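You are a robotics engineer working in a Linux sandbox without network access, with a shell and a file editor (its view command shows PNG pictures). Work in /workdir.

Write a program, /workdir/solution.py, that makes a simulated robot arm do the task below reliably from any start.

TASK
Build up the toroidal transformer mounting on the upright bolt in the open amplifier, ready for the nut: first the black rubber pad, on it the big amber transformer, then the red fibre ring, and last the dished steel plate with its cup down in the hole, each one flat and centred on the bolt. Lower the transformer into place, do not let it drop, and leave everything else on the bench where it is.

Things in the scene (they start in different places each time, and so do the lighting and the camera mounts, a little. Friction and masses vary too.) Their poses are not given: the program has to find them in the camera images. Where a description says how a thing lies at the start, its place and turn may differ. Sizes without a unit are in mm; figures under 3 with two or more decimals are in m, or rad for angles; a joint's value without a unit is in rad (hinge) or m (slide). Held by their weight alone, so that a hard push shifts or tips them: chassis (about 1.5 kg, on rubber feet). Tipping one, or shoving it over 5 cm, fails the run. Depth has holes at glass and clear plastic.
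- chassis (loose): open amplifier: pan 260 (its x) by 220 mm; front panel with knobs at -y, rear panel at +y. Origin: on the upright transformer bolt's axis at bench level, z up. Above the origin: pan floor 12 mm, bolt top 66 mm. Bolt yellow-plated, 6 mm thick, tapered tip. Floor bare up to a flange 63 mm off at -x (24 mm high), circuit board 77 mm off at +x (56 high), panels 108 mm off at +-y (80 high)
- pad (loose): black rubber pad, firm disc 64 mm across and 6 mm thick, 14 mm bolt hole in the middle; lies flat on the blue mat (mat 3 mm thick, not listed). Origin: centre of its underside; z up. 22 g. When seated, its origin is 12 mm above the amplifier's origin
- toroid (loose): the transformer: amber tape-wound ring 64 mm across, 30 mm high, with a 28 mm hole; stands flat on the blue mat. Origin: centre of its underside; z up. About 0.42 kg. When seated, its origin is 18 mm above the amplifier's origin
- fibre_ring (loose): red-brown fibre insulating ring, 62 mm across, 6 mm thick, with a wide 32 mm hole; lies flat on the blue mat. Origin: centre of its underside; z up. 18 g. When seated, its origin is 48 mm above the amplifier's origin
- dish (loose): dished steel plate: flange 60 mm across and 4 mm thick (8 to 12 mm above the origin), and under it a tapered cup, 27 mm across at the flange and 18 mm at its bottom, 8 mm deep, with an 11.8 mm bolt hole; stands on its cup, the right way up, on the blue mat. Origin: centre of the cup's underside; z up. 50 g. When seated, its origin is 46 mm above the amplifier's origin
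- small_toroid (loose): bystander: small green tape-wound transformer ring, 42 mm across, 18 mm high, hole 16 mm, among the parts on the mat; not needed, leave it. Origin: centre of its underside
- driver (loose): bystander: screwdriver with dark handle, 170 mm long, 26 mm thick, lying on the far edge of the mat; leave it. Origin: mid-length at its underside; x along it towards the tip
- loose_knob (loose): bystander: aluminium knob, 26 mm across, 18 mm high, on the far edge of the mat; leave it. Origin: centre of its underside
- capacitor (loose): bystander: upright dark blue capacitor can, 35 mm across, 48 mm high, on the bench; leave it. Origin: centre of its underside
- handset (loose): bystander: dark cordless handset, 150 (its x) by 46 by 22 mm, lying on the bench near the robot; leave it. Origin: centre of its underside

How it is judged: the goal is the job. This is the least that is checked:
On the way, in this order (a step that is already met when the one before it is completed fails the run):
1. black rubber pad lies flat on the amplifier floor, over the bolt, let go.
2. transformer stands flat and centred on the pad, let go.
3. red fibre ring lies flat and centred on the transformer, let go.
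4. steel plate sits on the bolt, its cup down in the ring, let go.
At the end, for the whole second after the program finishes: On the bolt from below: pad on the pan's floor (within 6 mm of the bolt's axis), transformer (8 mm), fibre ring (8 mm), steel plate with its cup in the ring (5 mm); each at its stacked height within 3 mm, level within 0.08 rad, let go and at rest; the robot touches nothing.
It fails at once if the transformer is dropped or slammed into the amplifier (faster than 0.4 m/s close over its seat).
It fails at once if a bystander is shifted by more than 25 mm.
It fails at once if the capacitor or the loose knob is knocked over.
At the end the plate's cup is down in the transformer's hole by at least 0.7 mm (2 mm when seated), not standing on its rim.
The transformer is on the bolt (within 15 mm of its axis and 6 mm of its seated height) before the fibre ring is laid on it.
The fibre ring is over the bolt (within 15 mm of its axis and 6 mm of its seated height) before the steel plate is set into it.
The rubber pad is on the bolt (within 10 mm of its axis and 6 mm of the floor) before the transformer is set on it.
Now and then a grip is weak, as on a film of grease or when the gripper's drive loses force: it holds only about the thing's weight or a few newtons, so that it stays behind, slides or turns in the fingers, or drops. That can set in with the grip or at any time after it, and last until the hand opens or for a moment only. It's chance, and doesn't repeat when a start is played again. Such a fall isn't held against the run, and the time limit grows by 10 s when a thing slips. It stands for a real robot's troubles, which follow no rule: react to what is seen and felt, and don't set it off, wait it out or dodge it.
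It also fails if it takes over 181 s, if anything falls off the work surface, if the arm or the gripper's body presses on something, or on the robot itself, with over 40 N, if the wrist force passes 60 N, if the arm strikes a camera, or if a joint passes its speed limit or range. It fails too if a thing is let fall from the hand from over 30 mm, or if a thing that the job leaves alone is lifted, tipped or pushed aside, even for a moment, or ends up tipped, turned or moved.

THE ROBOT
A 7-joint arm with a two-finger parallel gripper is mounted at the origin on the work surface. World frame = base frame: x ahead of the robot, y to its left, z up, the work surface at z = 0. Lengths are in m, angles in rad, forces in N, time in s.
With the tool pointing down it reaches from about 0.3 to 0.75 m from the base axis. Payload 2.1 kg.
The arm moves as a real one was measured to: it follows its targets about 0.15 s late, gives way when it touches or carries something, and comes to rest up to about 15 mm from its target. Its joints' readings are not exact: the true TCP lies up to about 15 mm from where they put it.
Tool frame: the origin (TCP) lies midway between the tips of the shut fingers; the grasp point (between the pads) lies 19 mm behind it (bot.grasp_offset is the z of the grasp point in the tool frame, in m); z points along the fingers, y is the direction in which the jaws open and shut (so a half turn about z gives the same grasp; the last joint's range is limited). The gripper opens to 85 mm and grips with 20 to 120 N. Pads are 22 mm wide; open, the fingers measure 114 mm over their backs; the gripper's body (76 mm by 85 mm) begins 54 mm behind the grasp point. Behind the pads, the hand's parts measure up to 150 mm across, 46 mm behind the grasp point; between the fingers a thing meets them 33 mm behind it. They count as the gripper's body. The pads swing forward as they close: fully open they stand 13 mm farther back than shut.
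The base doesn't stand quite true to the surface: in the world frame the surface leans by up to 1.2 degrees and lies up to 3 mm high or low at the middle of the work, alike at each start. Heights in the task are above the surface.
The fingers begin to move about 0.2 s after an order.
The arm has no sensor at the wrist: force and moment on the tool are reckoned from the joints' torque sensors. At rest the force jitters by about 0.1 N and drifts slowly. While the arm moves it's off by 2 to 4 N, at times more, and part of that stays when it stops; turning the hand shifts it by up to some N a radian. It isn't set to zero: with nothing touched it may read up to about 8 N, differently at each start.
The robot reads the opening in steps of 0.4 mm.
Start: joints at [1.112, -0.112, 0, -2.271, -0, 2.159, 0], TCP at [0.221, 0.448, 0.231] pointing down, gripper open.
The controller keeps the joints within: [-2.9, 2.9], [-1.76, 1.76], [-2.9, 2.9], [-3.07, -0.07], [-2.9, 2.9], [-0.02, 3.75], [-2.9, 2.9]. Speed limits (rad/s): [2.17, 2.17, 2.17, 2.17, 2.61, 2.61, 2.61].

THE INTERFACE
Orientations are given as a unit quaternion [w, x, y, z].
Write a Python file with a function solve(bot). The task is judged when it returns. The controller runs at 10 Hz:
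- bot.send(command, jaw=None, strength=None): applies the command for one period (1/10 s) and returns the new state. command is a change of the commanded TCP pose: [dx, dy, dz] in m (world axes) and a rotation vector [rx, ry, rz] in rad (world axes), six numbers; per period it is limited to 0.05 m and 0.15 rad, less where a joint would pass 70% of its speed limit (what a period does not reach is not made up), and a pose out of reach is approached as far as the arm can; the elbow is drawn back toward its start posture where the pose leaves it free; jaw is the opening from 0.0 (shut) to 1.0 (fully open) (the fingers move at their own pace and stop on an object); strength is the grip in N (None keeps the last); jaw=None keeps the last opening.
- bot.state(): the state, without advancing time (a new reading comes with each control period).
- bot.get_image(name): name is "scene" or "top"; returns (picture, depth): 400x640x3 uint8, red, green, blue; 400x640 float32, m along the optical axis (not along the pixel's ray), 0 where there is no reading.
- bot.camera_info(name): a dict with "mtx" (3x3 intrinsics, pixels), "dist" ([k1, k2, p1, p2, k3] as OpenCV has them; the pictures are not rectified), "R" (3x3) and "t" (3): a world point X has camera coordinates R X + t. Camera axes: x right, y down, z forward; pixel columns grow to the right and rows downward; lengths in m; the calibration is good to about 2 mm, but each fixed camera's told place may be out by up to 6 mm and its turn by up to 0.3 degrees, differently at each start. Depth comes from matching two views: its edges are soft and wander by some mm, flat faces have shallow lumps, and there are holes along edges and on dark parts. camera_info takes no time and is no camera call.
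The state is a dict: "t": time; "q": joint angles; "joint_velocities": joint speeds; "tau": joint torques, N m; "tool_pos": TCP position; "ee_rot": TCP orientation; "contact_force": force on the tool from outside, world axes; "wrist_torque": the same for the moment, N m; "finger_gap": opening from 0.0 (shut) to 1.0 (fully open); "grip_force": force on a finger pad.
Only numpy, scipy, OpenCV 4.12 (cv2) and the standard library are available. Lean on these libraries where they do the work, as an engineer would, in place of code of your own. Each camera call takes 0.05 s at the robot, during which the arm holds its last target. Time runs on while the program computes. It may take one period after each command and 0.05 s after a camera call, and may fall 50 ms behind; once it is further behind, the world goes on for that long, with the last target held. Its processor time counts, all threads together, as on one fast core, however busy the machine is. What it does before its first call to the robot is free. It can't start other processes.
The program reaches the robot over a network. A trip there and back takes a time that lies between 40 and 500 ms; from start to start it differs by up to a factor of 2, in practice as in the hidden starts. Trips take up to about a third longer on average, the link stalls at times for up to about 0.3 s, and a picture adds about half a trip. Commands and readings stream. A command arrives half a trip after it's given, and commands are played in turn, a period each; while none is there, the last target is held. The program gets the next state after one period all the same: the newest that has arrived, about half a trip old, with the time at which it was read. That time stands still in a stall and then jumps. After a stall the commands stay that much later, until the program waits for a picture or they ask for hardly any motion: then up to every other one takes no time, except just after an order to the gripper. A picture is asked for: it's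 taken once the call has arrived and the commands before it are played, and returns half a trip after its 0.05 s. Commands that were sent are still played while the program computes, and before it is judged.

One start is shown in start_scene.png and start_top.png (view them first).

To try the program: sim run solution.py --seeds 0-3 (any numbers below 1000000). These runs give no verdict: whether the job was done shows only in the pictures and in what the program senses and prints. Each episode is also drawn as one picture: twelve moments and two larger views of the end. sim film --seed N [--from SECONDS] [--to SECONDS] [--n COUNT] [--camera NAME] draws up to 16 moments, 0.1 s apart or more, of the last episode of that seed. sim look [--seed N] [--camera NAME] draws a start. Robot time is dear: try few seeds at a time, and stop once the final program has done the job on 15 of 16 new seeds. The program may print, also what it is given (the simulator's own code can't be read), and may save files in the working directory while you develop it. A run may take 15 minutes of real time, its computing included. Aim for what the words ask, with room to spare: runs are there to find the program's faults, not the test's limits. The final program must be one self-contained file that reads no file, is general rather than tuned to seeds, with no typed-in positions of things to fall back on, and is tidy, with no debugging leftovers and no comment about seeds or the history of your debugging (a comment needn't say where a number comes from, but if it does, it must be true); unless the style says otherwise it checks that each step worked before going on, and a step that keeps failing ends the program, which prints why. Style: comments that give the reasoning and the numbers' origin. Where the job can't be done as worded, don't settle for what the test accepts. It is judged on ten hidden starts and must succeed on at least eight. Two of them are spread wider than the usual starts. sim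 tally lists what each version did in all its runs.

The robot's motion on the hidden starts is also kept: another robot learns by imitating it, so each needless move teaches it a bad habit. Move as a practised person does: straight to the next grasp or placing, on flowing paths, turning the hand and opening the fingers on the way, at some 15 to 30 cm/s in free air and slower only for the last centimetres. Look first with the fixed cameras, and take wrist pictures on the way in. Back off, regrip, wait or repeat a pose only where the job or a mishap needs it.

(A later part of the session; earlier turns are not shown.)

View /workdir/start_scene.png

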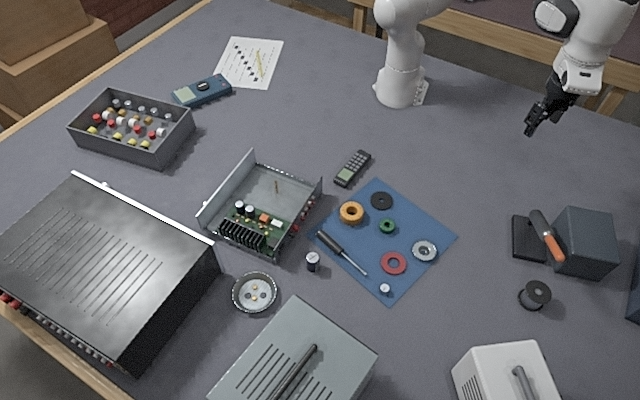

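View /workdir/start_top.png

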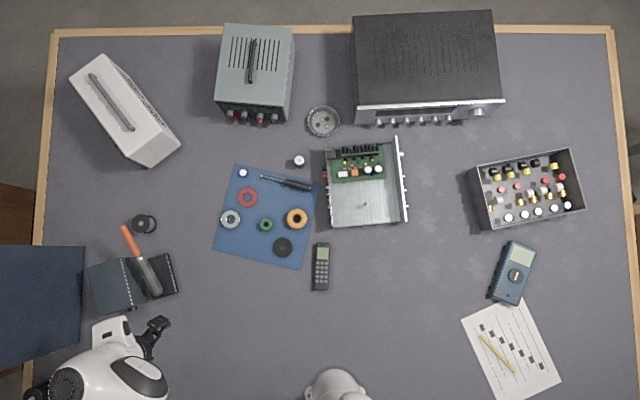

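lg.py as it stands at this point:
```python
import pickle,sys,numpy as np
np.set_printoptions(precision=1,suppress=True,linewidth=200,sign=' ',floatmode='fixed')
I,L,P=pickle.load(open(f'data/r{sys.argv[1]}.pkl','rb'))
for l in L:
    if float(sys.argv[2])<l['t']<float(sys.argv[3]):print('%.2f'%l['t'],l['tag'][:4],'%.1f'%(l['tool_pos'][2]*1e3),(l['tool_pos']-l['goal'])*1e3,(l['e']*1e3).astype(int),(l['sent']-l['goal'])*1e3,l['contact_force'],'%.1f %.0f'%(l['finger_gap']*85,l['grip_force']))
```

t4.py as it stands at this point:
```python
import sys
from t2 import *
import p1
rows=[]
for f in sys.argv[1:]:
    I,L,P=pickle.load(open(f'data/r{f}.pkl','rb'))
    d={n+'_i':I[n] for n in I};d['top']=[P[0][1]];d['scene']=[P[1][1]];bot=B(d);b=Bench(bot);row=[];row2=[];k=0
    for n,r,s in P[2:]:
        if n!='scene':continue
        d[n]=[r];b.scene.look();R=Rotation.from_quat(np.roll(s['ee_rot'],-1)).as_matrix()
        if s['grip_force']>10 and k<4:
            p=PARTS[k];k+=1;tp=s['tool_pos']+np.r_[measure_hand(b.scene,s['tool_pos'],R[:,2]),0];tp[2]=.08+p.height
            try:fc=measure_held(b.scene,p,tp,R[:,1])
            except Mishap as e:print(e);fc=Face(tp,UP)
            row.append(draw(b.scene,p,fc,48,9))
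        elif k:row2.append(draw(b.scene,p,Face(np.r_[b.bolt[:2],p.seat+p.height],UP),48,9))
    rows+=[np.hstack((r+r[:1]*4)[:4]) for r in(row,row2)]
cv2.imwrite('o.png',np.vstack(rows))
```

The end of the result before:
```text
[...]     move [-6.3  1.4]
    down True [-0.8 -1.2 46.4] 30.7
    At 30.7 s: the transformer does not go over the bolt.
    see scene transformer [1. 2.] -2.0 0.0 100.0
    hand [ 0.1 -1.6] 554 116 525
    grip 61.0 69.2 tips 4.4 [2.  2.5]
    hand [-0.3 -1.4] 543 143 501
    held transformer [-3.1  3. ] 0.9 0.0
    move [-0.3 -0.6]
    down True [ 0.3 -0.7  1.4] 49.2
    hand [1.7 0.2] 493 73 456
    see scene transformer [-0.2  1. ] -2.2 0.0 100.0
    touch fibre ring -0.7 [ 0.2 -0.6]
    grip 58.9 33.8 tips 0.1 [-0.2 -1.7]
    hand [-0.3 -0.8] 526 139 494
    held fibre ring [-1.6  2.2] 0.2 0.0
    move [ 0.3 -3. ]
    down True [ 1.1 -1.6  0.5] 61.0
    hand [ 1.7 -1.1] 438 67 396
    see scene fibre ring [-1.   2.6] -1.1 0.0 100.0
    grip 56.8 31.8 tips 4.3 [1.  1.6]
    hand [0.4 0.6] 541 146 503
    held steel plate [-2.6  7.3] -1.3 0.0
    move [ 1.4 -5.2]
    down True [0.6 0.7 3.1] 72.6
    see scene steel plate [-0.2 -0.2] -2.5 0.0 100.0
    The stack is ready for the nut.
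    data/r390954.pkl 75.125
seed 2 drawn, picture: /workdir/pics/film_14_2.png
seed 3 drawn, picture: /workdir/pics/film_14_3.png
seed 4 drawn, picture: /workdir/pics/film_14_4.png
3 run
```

```bash
cd /workdir; python3 lg.py 590732 17 25.5;echo; python3 lg.py 590732 39.5 48; python3 t4.py 590732 390954
```

View /workdir/o.png

```text
17.12 desc 46.9 [ 2.4  1.4 -2.4] [-9 -5  4] [ 2.7  0.6  0.6] [-0.4 -1.1 -2.2] 79.9 0
17.19 desc 46.9 [ 2.0  1.8  1.6] [-9 -5  4] [ 3.2  2.5 -2.3] [-0.4 -1.1 -2.3] 79.9 0
17.32 desc 46.9 [ 2.1  1.7  4.6] [-9 -5  4] [ 2.9  2.6 -2.2] [-0.5 -1.0 -2.2] 79.9 0
17.40 desc 46.7 [ 2.2  1.5  6.7] [-9 -5  4] [ 2.3  3.0 -2.2] [-0.5 -0.9 -2.4] 79.9 0
17.51 desc 46.1 [ 1.9  1.0  7.7] [-8 -4  1] [ 1.9  3.2 -2.2] [-0.0 -1.0 -2.4] 79.9 0
17.59 desc 44.1 [ 1.2  0.6  9.4] [-6 -1 -2] [ 1.8  3.1 -2.2] [ 0.0 -1.3 -2.1] 79.9 0
17.72 desc 39.5 [  0.5   0.3  10.5] [-2  2 -1] [ 1.7  3.1 -2.2] [-0.1 -1.3 -2.1] 79.9 0
17.81 desc 36.5 [  0.2   0.6  13.1] [ 0  4  0] [ 2.4  2.2 -2.3] [-0.7 -0.8 -1.9] 79.9 0
17.89 desc 34.6 [  0.0   0.9  15.1] [ 3  6  0] [ 3.4  1.1 -2.4] [-0.6 -0.9 -1.9] 79.9 0
18.02 desc 31.1 [-0.2  0.8 14.3] [ 5  7 -1] [ 4.0  0.4 -2.5] [ 0.1 -1.4 -1.2] 79.9 0
18.12 desc 26.1 [-0.4  0.1 11.2] [ 5  7 -1] [ 4.0  0.4 -2.5] [-0.3 -0.4 -1.0] 79.9 0
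18.23 desc 19.4 [-0.3 -0.6  6.3] [ 3  5  0] [ 4.0  0.3 -2.5] [ 0.3 -0.2 -0.5] 79.9 0
18.32 desc 14.7 [-0.0 -1.1  3.4] [ 0  1  0] [ 4.3  0.5 -2.5] [-0.2  0.2 -1.0] 79.9 0
18.40 desc 12.0 [ 0.2 -1.3  1.5] [-3 -2  2] [ 4.7  0.9 -2.4] [-0.5  0.2 -1.0] 79.9 0
18.51 pick 10.3 [ 0.2 -1.2 -0.1] [-7 -6  5] [ 4.6  0.9 -2.4] [-0.6  0.2 -1.0] 79.9 0
18.62 pick 9.5 [ 0.4 -1.2 -1.0] [-9 -8  7] [ 4.6  0.9 -2.4] [-0.9  0.4 -1.1] 79.9 0
18.72 pick 8.4 [ 0.7 -1.6 -2.1] [-10  -9   7] [ 4.6  0.9 -2.4] [-0.6 -0.1 -1.2] 79.9 0
18.80 pick 7.6 [ 1.0 -1.8 -2.9] [-10 -10   7] [ 4.6  0.9 -2.4] [-0.5  0.3 -1.2] 79.9 0
18.92 pick 7.1 [ 1.3 -2.0 -3.3] [-11 -12   7] [ 4.6  0.8 -2.3] [-0.6  0.5 -1.2] 72.2 0
18.97 pick 7.1 [ 1.5 -2.1 -3.4] [-11 -12   7] [ 4.6  0.8 -2.3] [-0.3  0.3  0.0] 65.2 0
18.97 pick 7.1 [ 1.5 -2.1 -3.4] [-11 -12   7] [ 4.6  0.8 -2.3] [-0.3  0.3  0.0] 65.2 0
19.22 trav 7.9 [ 1.9 -1.3 -6.7] [ -9 -14   5] [-1.1 -4.5 13.1] [-1.7 -0.8  3.2] 62.7 67
19.30 trav 7.9 [  2.0  -1.3 -17.5] [ -9 -14   4] [-3.9 -2.9 13.7] [-1.7 -0.9  3.5] 62.7 67
19.42 trav 7.9 [  2.0  -1.3 -33.1] [-10 -14   3] [-4.0 -2.8 13.9] [-1.7 -0.9  3.4] 62.7 67
19.51 trav 7.9 [  2.0  -0.1 -51.2] [ -9 -14   2] [-4.2 -2.6 14.1] [-1.6 -0.6  2.6] 62.7 67
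19.62 trav 9.3 [  2.2   6.6 -68.4] [ -9 -15   2] [-4.3 -2.6 14.3] [-1.0  0.0 -7.9] 62.7 66
19.72 trav 15.8 [  1.7  21.4 -79.1] [ -6 -12   0] [-4.5 -2.5 14.6] [-0.7 -1.2 -8.6] 62.7 66
19.78 trav 24.5 [  1.1  44.1 -83.8] [-3 -8  5] [-4.6 -2.4 14.8] [ 0.2 -1.0 -8.1] 62.7 66
19.92 trav 49.5 [  1.2  72.0 -66.3] [ 0 -6 11] [  1.6   2.6  12.7] [ 0.4  0.2 -8.3] 62.7 66
20.02 trav 70.8 [  0.8  98.4 -46.0] [ 0 -4 16] [  2.7   1.2  12.8] [-0.5 -0.0 -7.0] 62.7 66
20.10 trav 87.8 [  1.3 121.0 -29.0] [-1 -1 21] [  2.9   0.8  12.9] [-1.9  1.2 -6.6] 62.7 66
20.23 trav 108.0 [  4.0 128.0  -8.9] [-4  2 22] [  2.8   0.7  13.0] [-1.1  1.8 -6.8] 62.7 67
20.30 trav 115.7 [  6.0 136.9  -1.1] [-2  1 23] [  2.7   0.5  12.7] [-0.4  0.9 -5.5] 62.7 66
20.40 trav 120.6 [   6.5  133.4    3.8] [-3  6 23] [  2.6   0.4  12.5] [ 0.3 -0.0 -5.9] 62.7 67
20.52 trav 120.5 [   5.9  123.6    3.7] [-5 10 21] [  2.7   0.2  12.0] [-0.8 -1.5 -6.8] 62.7 67
20.62 trav 118.8 [   4.4  119.9    2.0] [-4 11 21] [ 2.8 -0.0 11.5] [-0.5 -0.6 -7.1] 62.7 67
20.72 trav 118.1 [   3.2  122.6    1.2] [-2 11 22] [ 2.9 -0.2 11.2] [-0.6 -0.3 -7.0] 62.7 66
20.81 trav 118.0 [   2.5  125.1    1.2] [-1 10 23] [ 2.9 -0.4 11.0] [-0.4 -0.7 -6.8] 62.7 66
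20.91 trav 118.3 [   1.9  124.5    1.5] [  0   8  23] [ 3.0 -0.5 10.9] [-0.4  0.3 -5.7] 62.7 66
21.02 trav 118.4 [   1.2  121.2    1.6] [  2   6  22] [ 3.3 -1.2 10.7] [ 0.6  1.3 -6.2] 62.7 66
21.12 trav 118.2 [   0.4  120.6    1.4] [  3   4  22] [ 3.7 -2.2 10.6] [-0.4 -0.4 -6.0] 62.7 66
21.22 trav 118.1 [ -0.4 120.0   1.3] [  4   1  22] [ 4.0 -3.4 10.5] [-0.6 -0.4 -6.2] 62.7 66
21.32 trav 118.2 [ -1.0 115.4   1.4] [  5   0  21] [ 4.2 -4.7 10.4] [ 0.2  0.3 -7.2] 62.7 66
21.43 trav 118.5 [ -1.1 101.0   3.6] [ 4 -3 18] [ 4.9 -5.1  9.1] [ 0.3  0.6 -6.7] 62.7 66
21.52 trav 118.8 [-1.0 80.6 10.2] [ 3 -6 15] [ 7.4 -5.2  4.6] [-0.6 -0.1 -5.9] 62.7 66
21.59 trav 119.1 [-1.4 63.7 17.9] [ 2 -8 12] [ 7.4 -4.2  4.4] [ 0.3 -0.4 -7.1] 62.7 66
21.72 trav 119.8 [-3.3 30.4 24.9] [  0 -14   7] [ 7.8 -3.9  4.3] [-0.9 -1.5 -6.2] 62.7 66
21.81 trav 120.1 [-5.2 11.1 29.7] [ -1 -18   4] [12.0 -5.6  5.3] [-0.3 -2.3 -6.0] 62.7 66
21.92 trav 117.5 [-6.1 -2.1 29.6] [ -3 -19   3] [ 7.4 -5.1  6.4] [-0.1 -3.6 -5.2] 62.7 66
22.00 trav 111.0 [-5.6 -5.5 24.1] [ -2 -18   2] [ 4.5 -3.5  7.1] [ 0.3 -3.4 -5.7] 62.7 66
22.11 trav 99.9 [-4.6 -4.4 13.2] [  0 -13   1] [ 5.0 -2.0  6.8] [ 0.1 -1.4 -6.3] 62.7 66
22.22 trav 91.3 [-1.9 -2.9  4.7] [ -2 -10   2] [ 5.6 -0.3  6.4] [ 0.1  0.4 -6.4] 62.7 66
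22.32 look 87.8 [ 1.0 -3.7  1.1] [-4 -6  3] [ 5.9  0.8  6.1] [-0.4 -0.4 -6.3] 62.7 66
22.85 desc 86.4 [ 3.9  1.8  1.7] [ 0 -2  4] [ 7.8 -0.6  4.4] [-0.6 -1.9 -6.2] 62.7 66
22.93 desc 86.4 [ 4.0  3.2  4.2] [ 0 -2  3] [ 8.5 -2.7  3.0] [-0.5 -1.9 -5.9] 62.7 66
23.05 desc 86.3 [ 3.9  3.6  6.0] [ 0 -1  2] [ 7.6 -3.4  3.0] [-0.7 -1.7 -5.5] 62.7 66
23.13 desc 85.7 [ 3.5  3.1  6.8] [ 1  0  1] [ 7.3 -3.5  3.0] [-0.6 -1.5 -5.0] 62.7 66
23.25 desc 82.9 [ 2.6  0.7  5.1] [ 1  0 -3] [ 6.7 -3.6  3.5] [-0.5 -0.6 -5.0] 62.7 66
23.36 desc 79.3 [ 1.8 -2.6  4.5] [  0   0 -10] [ 6.8 -3.7  2.9] [-1.1 -0.4 -5.8] 62.7 66
23.45 desc 76.9 [ 1.5 -3.6  7.2] [  0   0 -12] [ 6.7 -3.0  2.9] [-1.3 -1.4 -5.6] 62.7 66
23.55 desc 75.7 [ 1.6 -3.1 12.0] [  0   0 -11] [ 6.8 -1.9  2.9] [-1.2 -1.2 -5.0] 62.7 66
23.66 desc 74.2 [ 1.6 -2.2 16.5] [ 1 -1 -9] [ 6.7 -1.6  2.9] [-1.1 -1.1 -5.0] 62.7 66
23.75 desc 71.0 [ 1.0 -1.9 19.3] [ 1 -1 -5] [ 6.5 -1.4  2.9] [-1.2 -1.3 -4.7] 62.7 66
23.86 desc 64.8 [ 0.2 -1.5 19.1] [ 0  0 -1] [ 6.4 -1.2  2.9] [-0.2 -1.5 -3.7] 62.7 66
23.93 desc 59.7 [-0.2 -1.1 20.0] [ 0  0  0] [ 6.3 -1.1  2.8] [-0.5 -0.6 -4.8] 62.7 66
24.02 desc 53.4 [-0.3 -0.8 18.2] [-1  0  2] [ 6.3 -1.1  2.8] [-0.3  0.2 -5.3] 62.7 66
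24.15 desc 45.8 [-0.4 -0.8 13.8] [-2  0  3] [ 6.3 -1.2  2.8] [ 0.4 -0.7 -5.0] 62.7 66
24.24 desc 40.6 [-0.4 -0.8 10.8] [-3  0  4] [ 6.5 -1.3  2.8] [ 0.6 -0.2 -5.1] 62.7 66
24.33 desc 35.7 [-0.6 -0.8  7.7] [-3  0  4] [ 6.9 -1.3  2.8] [ 0.2 -1.2 -5.5] 62.7 66
24.43 desc 31.3 [-0.8 -0.8  5.0] [-3  0  4] [ 7.5 -1.4  2.9] [ 0.1 -1.3 -5.6] 62.7 66
24.54 desc 28.0 [-0.8 -0.9  3.6] [-3  0  4] [ 8.3 -1.5  2.9] [ 0.0 -1.3 -5.7] 62.7 66
24.61 desc 26.8 [-0.7 -0.9  4.2] [-2  0  4] [ 9.4 -1.7  2.9] [ 0.3 -1.5 -5.4] 62.7 66
24.76 desc 25.0 [-0.5 -0.8  4.1] [-2 -2  3] [10.6 -1.9  3.0] [-0.6 -1.6 -4.4] 62.7 67
24.85 desc 24.7 [-0.4 -0.8  5.7] [-1 -2  3] [11.1 -1.8  3.0] [-2.3 -1.5 -0.4] 62.7 67
24.96 let_ 24.7 [-0.3 -0.8 -0.0] [ 0 -3  2] [-3.0  1.0  4.5] [-2.5 -1.7  0.7] 62.7 67
25.06 let_ 24.7 [-0.1 -0.8 -0.0] [ 0 -3  2] [-3.0  1.0  4.5] [-2.9 -1.6  1.2] 62.7 67
25.06 let_ 24.7 [-0.1 -0.8 -0.0] [ 0 -3  2] [-3.0  1.0  4.5] [-2.9 -1.6  1.2] 62.7 67
25.25 let_ 24.7 [ 0.1 -0.6 -0.0] [ 1 -3  2] [-3.0  1.0  4.5] [-0.2 -2.6 -0.3] 62.7 67
25.35 let_ 24.8 [-0.0 -0.7  0.0] [ 1 -1  2] [-3.0  1.0  4.5] [ 0.9 -2.2 -4.2] 63.1 39
25.45 let_ 24.5 [-0.9  0.1 -0.3] [ 2  1  2] [-3.0  1.0  4.5] [-0.5 -1.6 -1.7] 76.4 0

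39.60 trav 94.9 [-3.6  5.3 52.3] [ 7 -2  2] [ 7.0  7.4 -2.0] [-1.0 -0.5 -1.7] 76.0 0
39.68 trav 80.8 [-3.1  4.7 42.3] [ 5  0  0] [ 7.1  7.2 -2.5] [-0.5 -1.0 -1.6] 76.0 0
39.81 trav 60.7 [-2.1  3.3 24.1] [ 4  4 -1] [ 7.4  6.8 -2.9] [-1.1  0.0 -2.2] 76.0 0
39.91 trav 48.2 [-1.5  3.2 12.3] [ 4  5 -2] [ 7.1  6.2 -3.2] [-0.8 -0.1 -3.4] 76.0 0
40.00 trav 40.4 [-0.8  3.7  4.6] [ 4  5 -2] [ 6.1  4.9 -2.6] [-1.3 -1.4 -2.3] 76.0 0
40.08 trav 36.3 [-0.2  4.1  0.4] [ 3  5 -3] [ 4.5  3.0 -1.4] [-1.0 -0.9 -2.4] 76.0 0
40.20 look 32.7 [ 0.7  4.2 -3.1] [ 3  4 -3] [ 2.8  0.9  0.1] [-0.5 -2.0 -2.1] 76.0 0
40.72 desc 31.0 [ 1.7  2.5 -2.8] [-4 -1 -1] [ 3.2  0.8 -0.8] [-0.9 -1.1 -2.2] 76.0 0
40.80 desc 31.0 [ 1.7  2.5  1.2] [-5 -1 -1] [ 4.2  0.9 -3.1] [-0.9 -1.0 -2.3] 76.0 0
40.91 desc 31.0 [ 1.8  2.4  5.0] [-5 -1 -1] [ 4.5  0.2 -3.1] [-0.9 -0.8 -2.2] 76.0 0
41.00 desc 30.5 [ 1.7  1.6  7.4] [-5 -1 -2] [ 4.4 -0.1 -3.1] [-0.5 -0.6 -2.2] 76.0 0
41.07 desc 29.6 [  1.6   0.5  11.2] [-5 -2 -3] [ 4.5 -0.5 -3.1] [-0.4 -1.2 -2.0] 76.0 0
41.19 desc 25.6 [ 1.4 -1.2 10.4] [-4 -1 -3] [ 4.1 -0.3 -3.1] [-0.7 -1.5 -1.6] 76.0 0
41.30 desc 21.0 [ 1.5 -2.2  8.1] [-4  0 -1] [ 3.6  0.2 -3.0] [ 0.0 -0.9 -2.1] 76.0 0
41.39 desc 17.1 [ 1.6 -2.6  6.0] [-3  0  0] [ 3.0  0.8 -3.0] [-0.3 -1.2 -2.2] 76.0 0
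41.48 desc 13.2 [ 1.4 -2.7  3.9] [-3  0  0] [ 2.7  1.8 -2.9] [ 0.1 -1.0 -2.6] 76.0 0
41.60 desc 9.6 [ 0.8 -2.4  2.0] [-2 -1  2] [ 2.6  3.0 -2.9] [-0.0 -0.9 -2.8] 76.0 0
41.69 pick 7.8 [ 0.4 -1.9  0.2] [-1 -1  2] [ 2.5  3.0 -2.9] [-0.1 -1.3 -2.5] 76.0 0
41.81 pick 6.4 [-0.1 -1.2 -1.2] [-1 -1  1] [ 2.5  3.0 -2.9] [-0.3 -1.7 -2.5] 76.0 0
41.90 pick 5.3 [-0.6 -0.4 -2.3] [ 0 -2  0] [ 2.5  3.0 -2.9] [-0.8 -1.3 -2.4] 76.0 0
42.02 pick 4.3 [-1.1  0.2 -3.3] [ 0 -2 -1] [ 2.5  3.0 -2.9] [-1.0 -0.8 -2.7] 73.6 0
42.12 pick 4.1 [-1.1  0.1 -3.5] [ 0 -2 -2] [ 2.5  2.9 -2.9] [-1.8  0.0 -1.9] 59.6 1
42.20 pick 4.7 [-0.3  0.8 -2.8] [ 1 -4 -4] [ 2.6  2.9 -2.9] [-1.1 -0.9 -1.3] 57.1 32
42.27 pick 4.7 [-0.3  0.8 -2.9] [ 1 -4 -5] [ 2.6  2.9 -2.9] [-1.3 -1.2 -0.5] 57.1 32
42.38 trav 4.7 [-0.3  0.8 -7.0] [ 0 -4 -7] [-4.5 -3.7  6.7] [-1.4 -1.3  0.6] 57.1 32
42.52 trav 4.6 [ -0.3   0.8 -18.0] [ 0 -4 -9] [-5.5 -4.0  6.9] [-1.3 -1.7  2.0] 57.1 32
42.61 trav 4.6 [ -0.2   0.9 -33.6] [  1  -5 -10] [-5.5 -4.0  7.2] [-1.3 -1.9  1.8] 57.1 32
42.70 trav 5.6 [ -0.4   2.0 -50.9] [ 2 -3 -7] [-5.5 -4.1  7.4] [-1.0 -1.5 -3.0] 57.1 32
42.80 trav 10.6 [ -1.9   7.4 -64.9] [ 1  1 -3] [-5.5 -4.1  7.6] [-1.6 -0.8 -4.3] 57.1 32
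42.89 trav 20.7 [ -3.8  20.9 -72.3] [ 1  1 -1] [-5.4 -4.1  7.7] [-1.4 -2.0 -3.9] 57.1 32
43.01 trav 40.8 [ -6.4  42.1 -66.1] [ 0  0 -1] [-5.2 -4.4  7.8] [-1.0 -0.7 -4.1] 57.1 32
43.12 trav 63.5 [-10.9  66.8 -51.8] [-1  0  0] [-4.0 -6.0  7.6] [-1.3  0.2 -4.0] 57.1 32
43.21 trav 82.9 [-14.5  88.2 -33.9] [-4  0  0] [ 1.6 -0.5  5.1] [-1.2  0.5 -4.0] 57.1 32
43.32 trav 101.9 [-14.9  97.7 -14.9] [-9  0  0] [ 1.6 -0.3  4.9] [-0.8  0.8 -2.7] 57.1 32
43.41 trav 113.0 [-14.3 100.1  -3.8] [-14   1  -1] [ 1.6 -0.2  4.7] [ 0.8  1.8 -1.4] 57.1 32
43.49 trav 118.3 [-13.9 101.6   1.5] [-12   0  -4] [ 1.7 -0.1  4.6] [ 0.3 -0.5 -0.7] 57.1 32
43.62 trav 118.4 [-14.5  91.1   1.6] [-6  5 -6] [ 1.8 -0.1  4.4] [-0.6 -1.0 -2.3] 57.1 32
43.71 trav 116.6 [-16.6  93.3  -0.2] [-4  6 -5] [ 1.9 -0.2  4.2] [-0.8 -0.0 -1.6] 57.1 32
43.80 trav 115.5 [-17.9  96.4  -1.3] [-1  6 -5] [ 2.0 -0.4  4.2] [-0.1 -0.4 -1.9] 57.1 32
43.80 trav 115.5 [-23.8 123.8  -1.3] [-1  6 -5] [ 2.4 -1.4  4.3] [-0.1 -0.4 -1.9] 57.1 32
44.02 trav 115.8 [-17.3  91.7  -1.0] [ 3  3 -5] [ 2.7 -2.1  4.3] [-0.6 -1.4 -3.2] 57.1 32
44.12 trav 116.3 [-17.9  91.5  -0.5] [ 4  0 -5] [ 2.7 -3.6  4.4] [-0.5 -1.8 -2.9] 57.1 32
44.22 trav 116.6 [-20.0  97.5  -0.2] [ 5 -1 -5] [ 4.3 -3.6  3.6] [-1.0 -1.3 -2.7] 57.1 32
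44.30 trav 116.8 [-22.9 106.9   0.0] [ 6 -4 -3] [ 6.0 -4.1  1.5] [-0.8  0.6 -2.5] 57.1 32
44.41 trav 117.5 [-23.7  99.4   0.8] [  6 -10  -2] [ 1.8 -4.7  2.7] [-1.1  0.2 -2.7] 57.1 32
44.51 trav 119.5 [-22.6  82.3   6.9] [  6 -17  -2] [ 4.1 -3.8  1.9] [-0.6 -1.8 -2.3] 57.1 32
44.61 trav 122.1 [-17.2  58.8  16.6] [  1 -25  -2] [10.0 -2.0 -0.1] [-1.2 -0.2 -2.9] 57.1 32
44.67 trav 122.7 [-12.3  43.9  24.4] [ -2 -29  -1] [10.2 -2.6 -0.3] [-0.7  0.8 -2.0] 57.1 32
44.82 trav 119.6 [-3.5 11.3 26.9] [-15 -19   1] [10.4 -3.2 -0.5] [-1.0 -0.8 -1.5] 57.1 32
44.90 trav 115.3 [-0.6  0.6 26.1] [-15 -14   1] [ 8.1 -3.2 -0.1] [-1.0 -1.7 -1.1] 57.1 32
45.02 trav 105.9 [ 0.5 -4.2 18.5] [-5 -5  0] [ 2.2 -1.8  1.4] [-0.7 -1.9 -1.2] 57.1 32
45.10 trav 98.5 [ 1.1 -3.9 11.8] [-4 -2  2] [ 2.3 -0.9  1.3] [-0.1 -0.9 -2.4] 57.1 32
45.22 trav 90.1 [ 1.3 -2.1  3.5] [-4  2  3] [ 1.4  0.4  1.7] [-0.3 -0.5 -2.5] 57.1 32
45.29 trav 86.9 [ 0.6 -1.8  0.2] [-4  7  4] [ 0.3  1.3  2.3] [-0.7 -0.7 -2.5] 57.1 32
45.83 desc 84.7 [ 0.9  0.5  0.1] [  0  10   5] [ 4.9 -0.9 -1.5] [-0.1 -1.3 -2.6] 57.1 32
45.89 desc 84.7 [ 0.1  2.5  2.7] [  0  10   5] [ 5.1 -1.3 -2.2] [-0.2 -1.3 -2.5] 57.1 32
46.02 desc 84.7 [-0.3  3.9  4.6] [  0  10   4] [ 5.1 -1.5 -2.2] [-0.1 -1.2 -2.5] 57.1 32
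46.14 desc 83.7 [-0.2  3.0  5.0] [ 0  5  3] [ 5.1 -1.4 -2.2] [-0.3 -0.9 -2.1] 57.1 32
46.21 desc 82.0 [-0.3  1.5  4.4] [ 0  3  3] [ 5.1 -1.3 -2.2] [-0.1 -0.6 -2.4] 57.1 32
46.33 desc 78.5 [-0.3 -1.3  1.7] [-1  2  2] [ 5.1 -1.3 -2.1] [ 0.2 -0.8 -3.1] 57.1 32
46.43 desc 75.8 [-0.1 -2.3 -0.3] [-1  1  1] [ 5.1 -0.9 -2.1] [-0.0 -0.3 -2.3] 57.1 32
46.53 desc 74.5 [ 0.3 -1.8 -1.2] [-1  0  1] [ 5.2 -0.1 -2.1] [ 0.5 -0.3 -2.6] 57.1 32
46.63 desc 73.8 [ 0.6 -1.2 -1.5] [ 0  0  2] [ 5.3  0.6 -2.0] [-0.1 -0.4 -2.9] 57.1 32
46.74 desc 73.4 [ 0.8 -0.8  0.4] [ 0  0  3] [ 5.3  1.1 -1.9] [-0.3 -0.4 -2.8] 57.1 32
46.83 desc 73.2 [ 1.0 -0.3  4.5] [ 0 -1  3] [ 5.3  1.4 -1.9] [-0.2 -0.6 -2.7] 57.1 32
46.94 desc 72.8 [ 1.2  0.5  9.0] [ 1 -1  4] [ 5.2  1.6 -1.9] [ 0.1 -0.9 -2.5] 57.1 32
47.03 desc 72.0 [  1.3   1.0  11.7] [ 2 -1  5] [ 5.2  1.8 -1.9] [ 0.3 -1.2 -2.4] 57.1 32
47.13 desc 69.5 [  1.0   1.4  11.5] [ 2 -1  6] [ 5.0  1.7 -1.9] [-0.2 -1.3 -2.6] 57.1 32
47.24 desc 64.7 [ 0.4  1.1  8.6] [ 1  0  5] [ 4.8  1.2 -1.8] [-2.0 -2.9  0.7] 57.1 32
47.33 desc 60.6 [-0.0  0.1  6.3] [ 1  0  4] [ 4.7  0.9 -1.8] [-0.2 -2.1 -1.8] 57.1 32
47.43 desc 56.4 [-0.1  0.6  3.8] [ 0  0  4] [ 4.8  1.2 -1.8] [-0.4 -2.4 -1.7] 57.1 32
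47.52 desc 55.5 [ 1.0  0.2  4.7] [ 0 -3  2] [ 4.7  1.2 -1.8] [-2.0 -2.2  2.9] 57.1 35
47.63 let_ 55.5 [ 1.0  0.1 -0.0] [ 0 -3  1] [-6.1  3.3  5.7] [-2.2 -2.1  3.4] 57.1 35
47.73 let_ 55.4 [ 1.0  0.1 -0.1] [ 1 -4  0] [-6.1  3.2  5.7] [-2.5 -2.2  4.3] 57.1 36
47.83 let_ 55.3 [ 1.1  0.1 -0.2] [ 1 -4  0] [-6.1  3.2  5.7] [-2.7 -2.1  6.0] 57.1 37
47.93 let_ 55.7 [ 0.9  0.2  0.3] [ 2 -4 -1] [-6.1  3.2  5.8] [-0.4 -2.3 -0.2] 57.1 33
```

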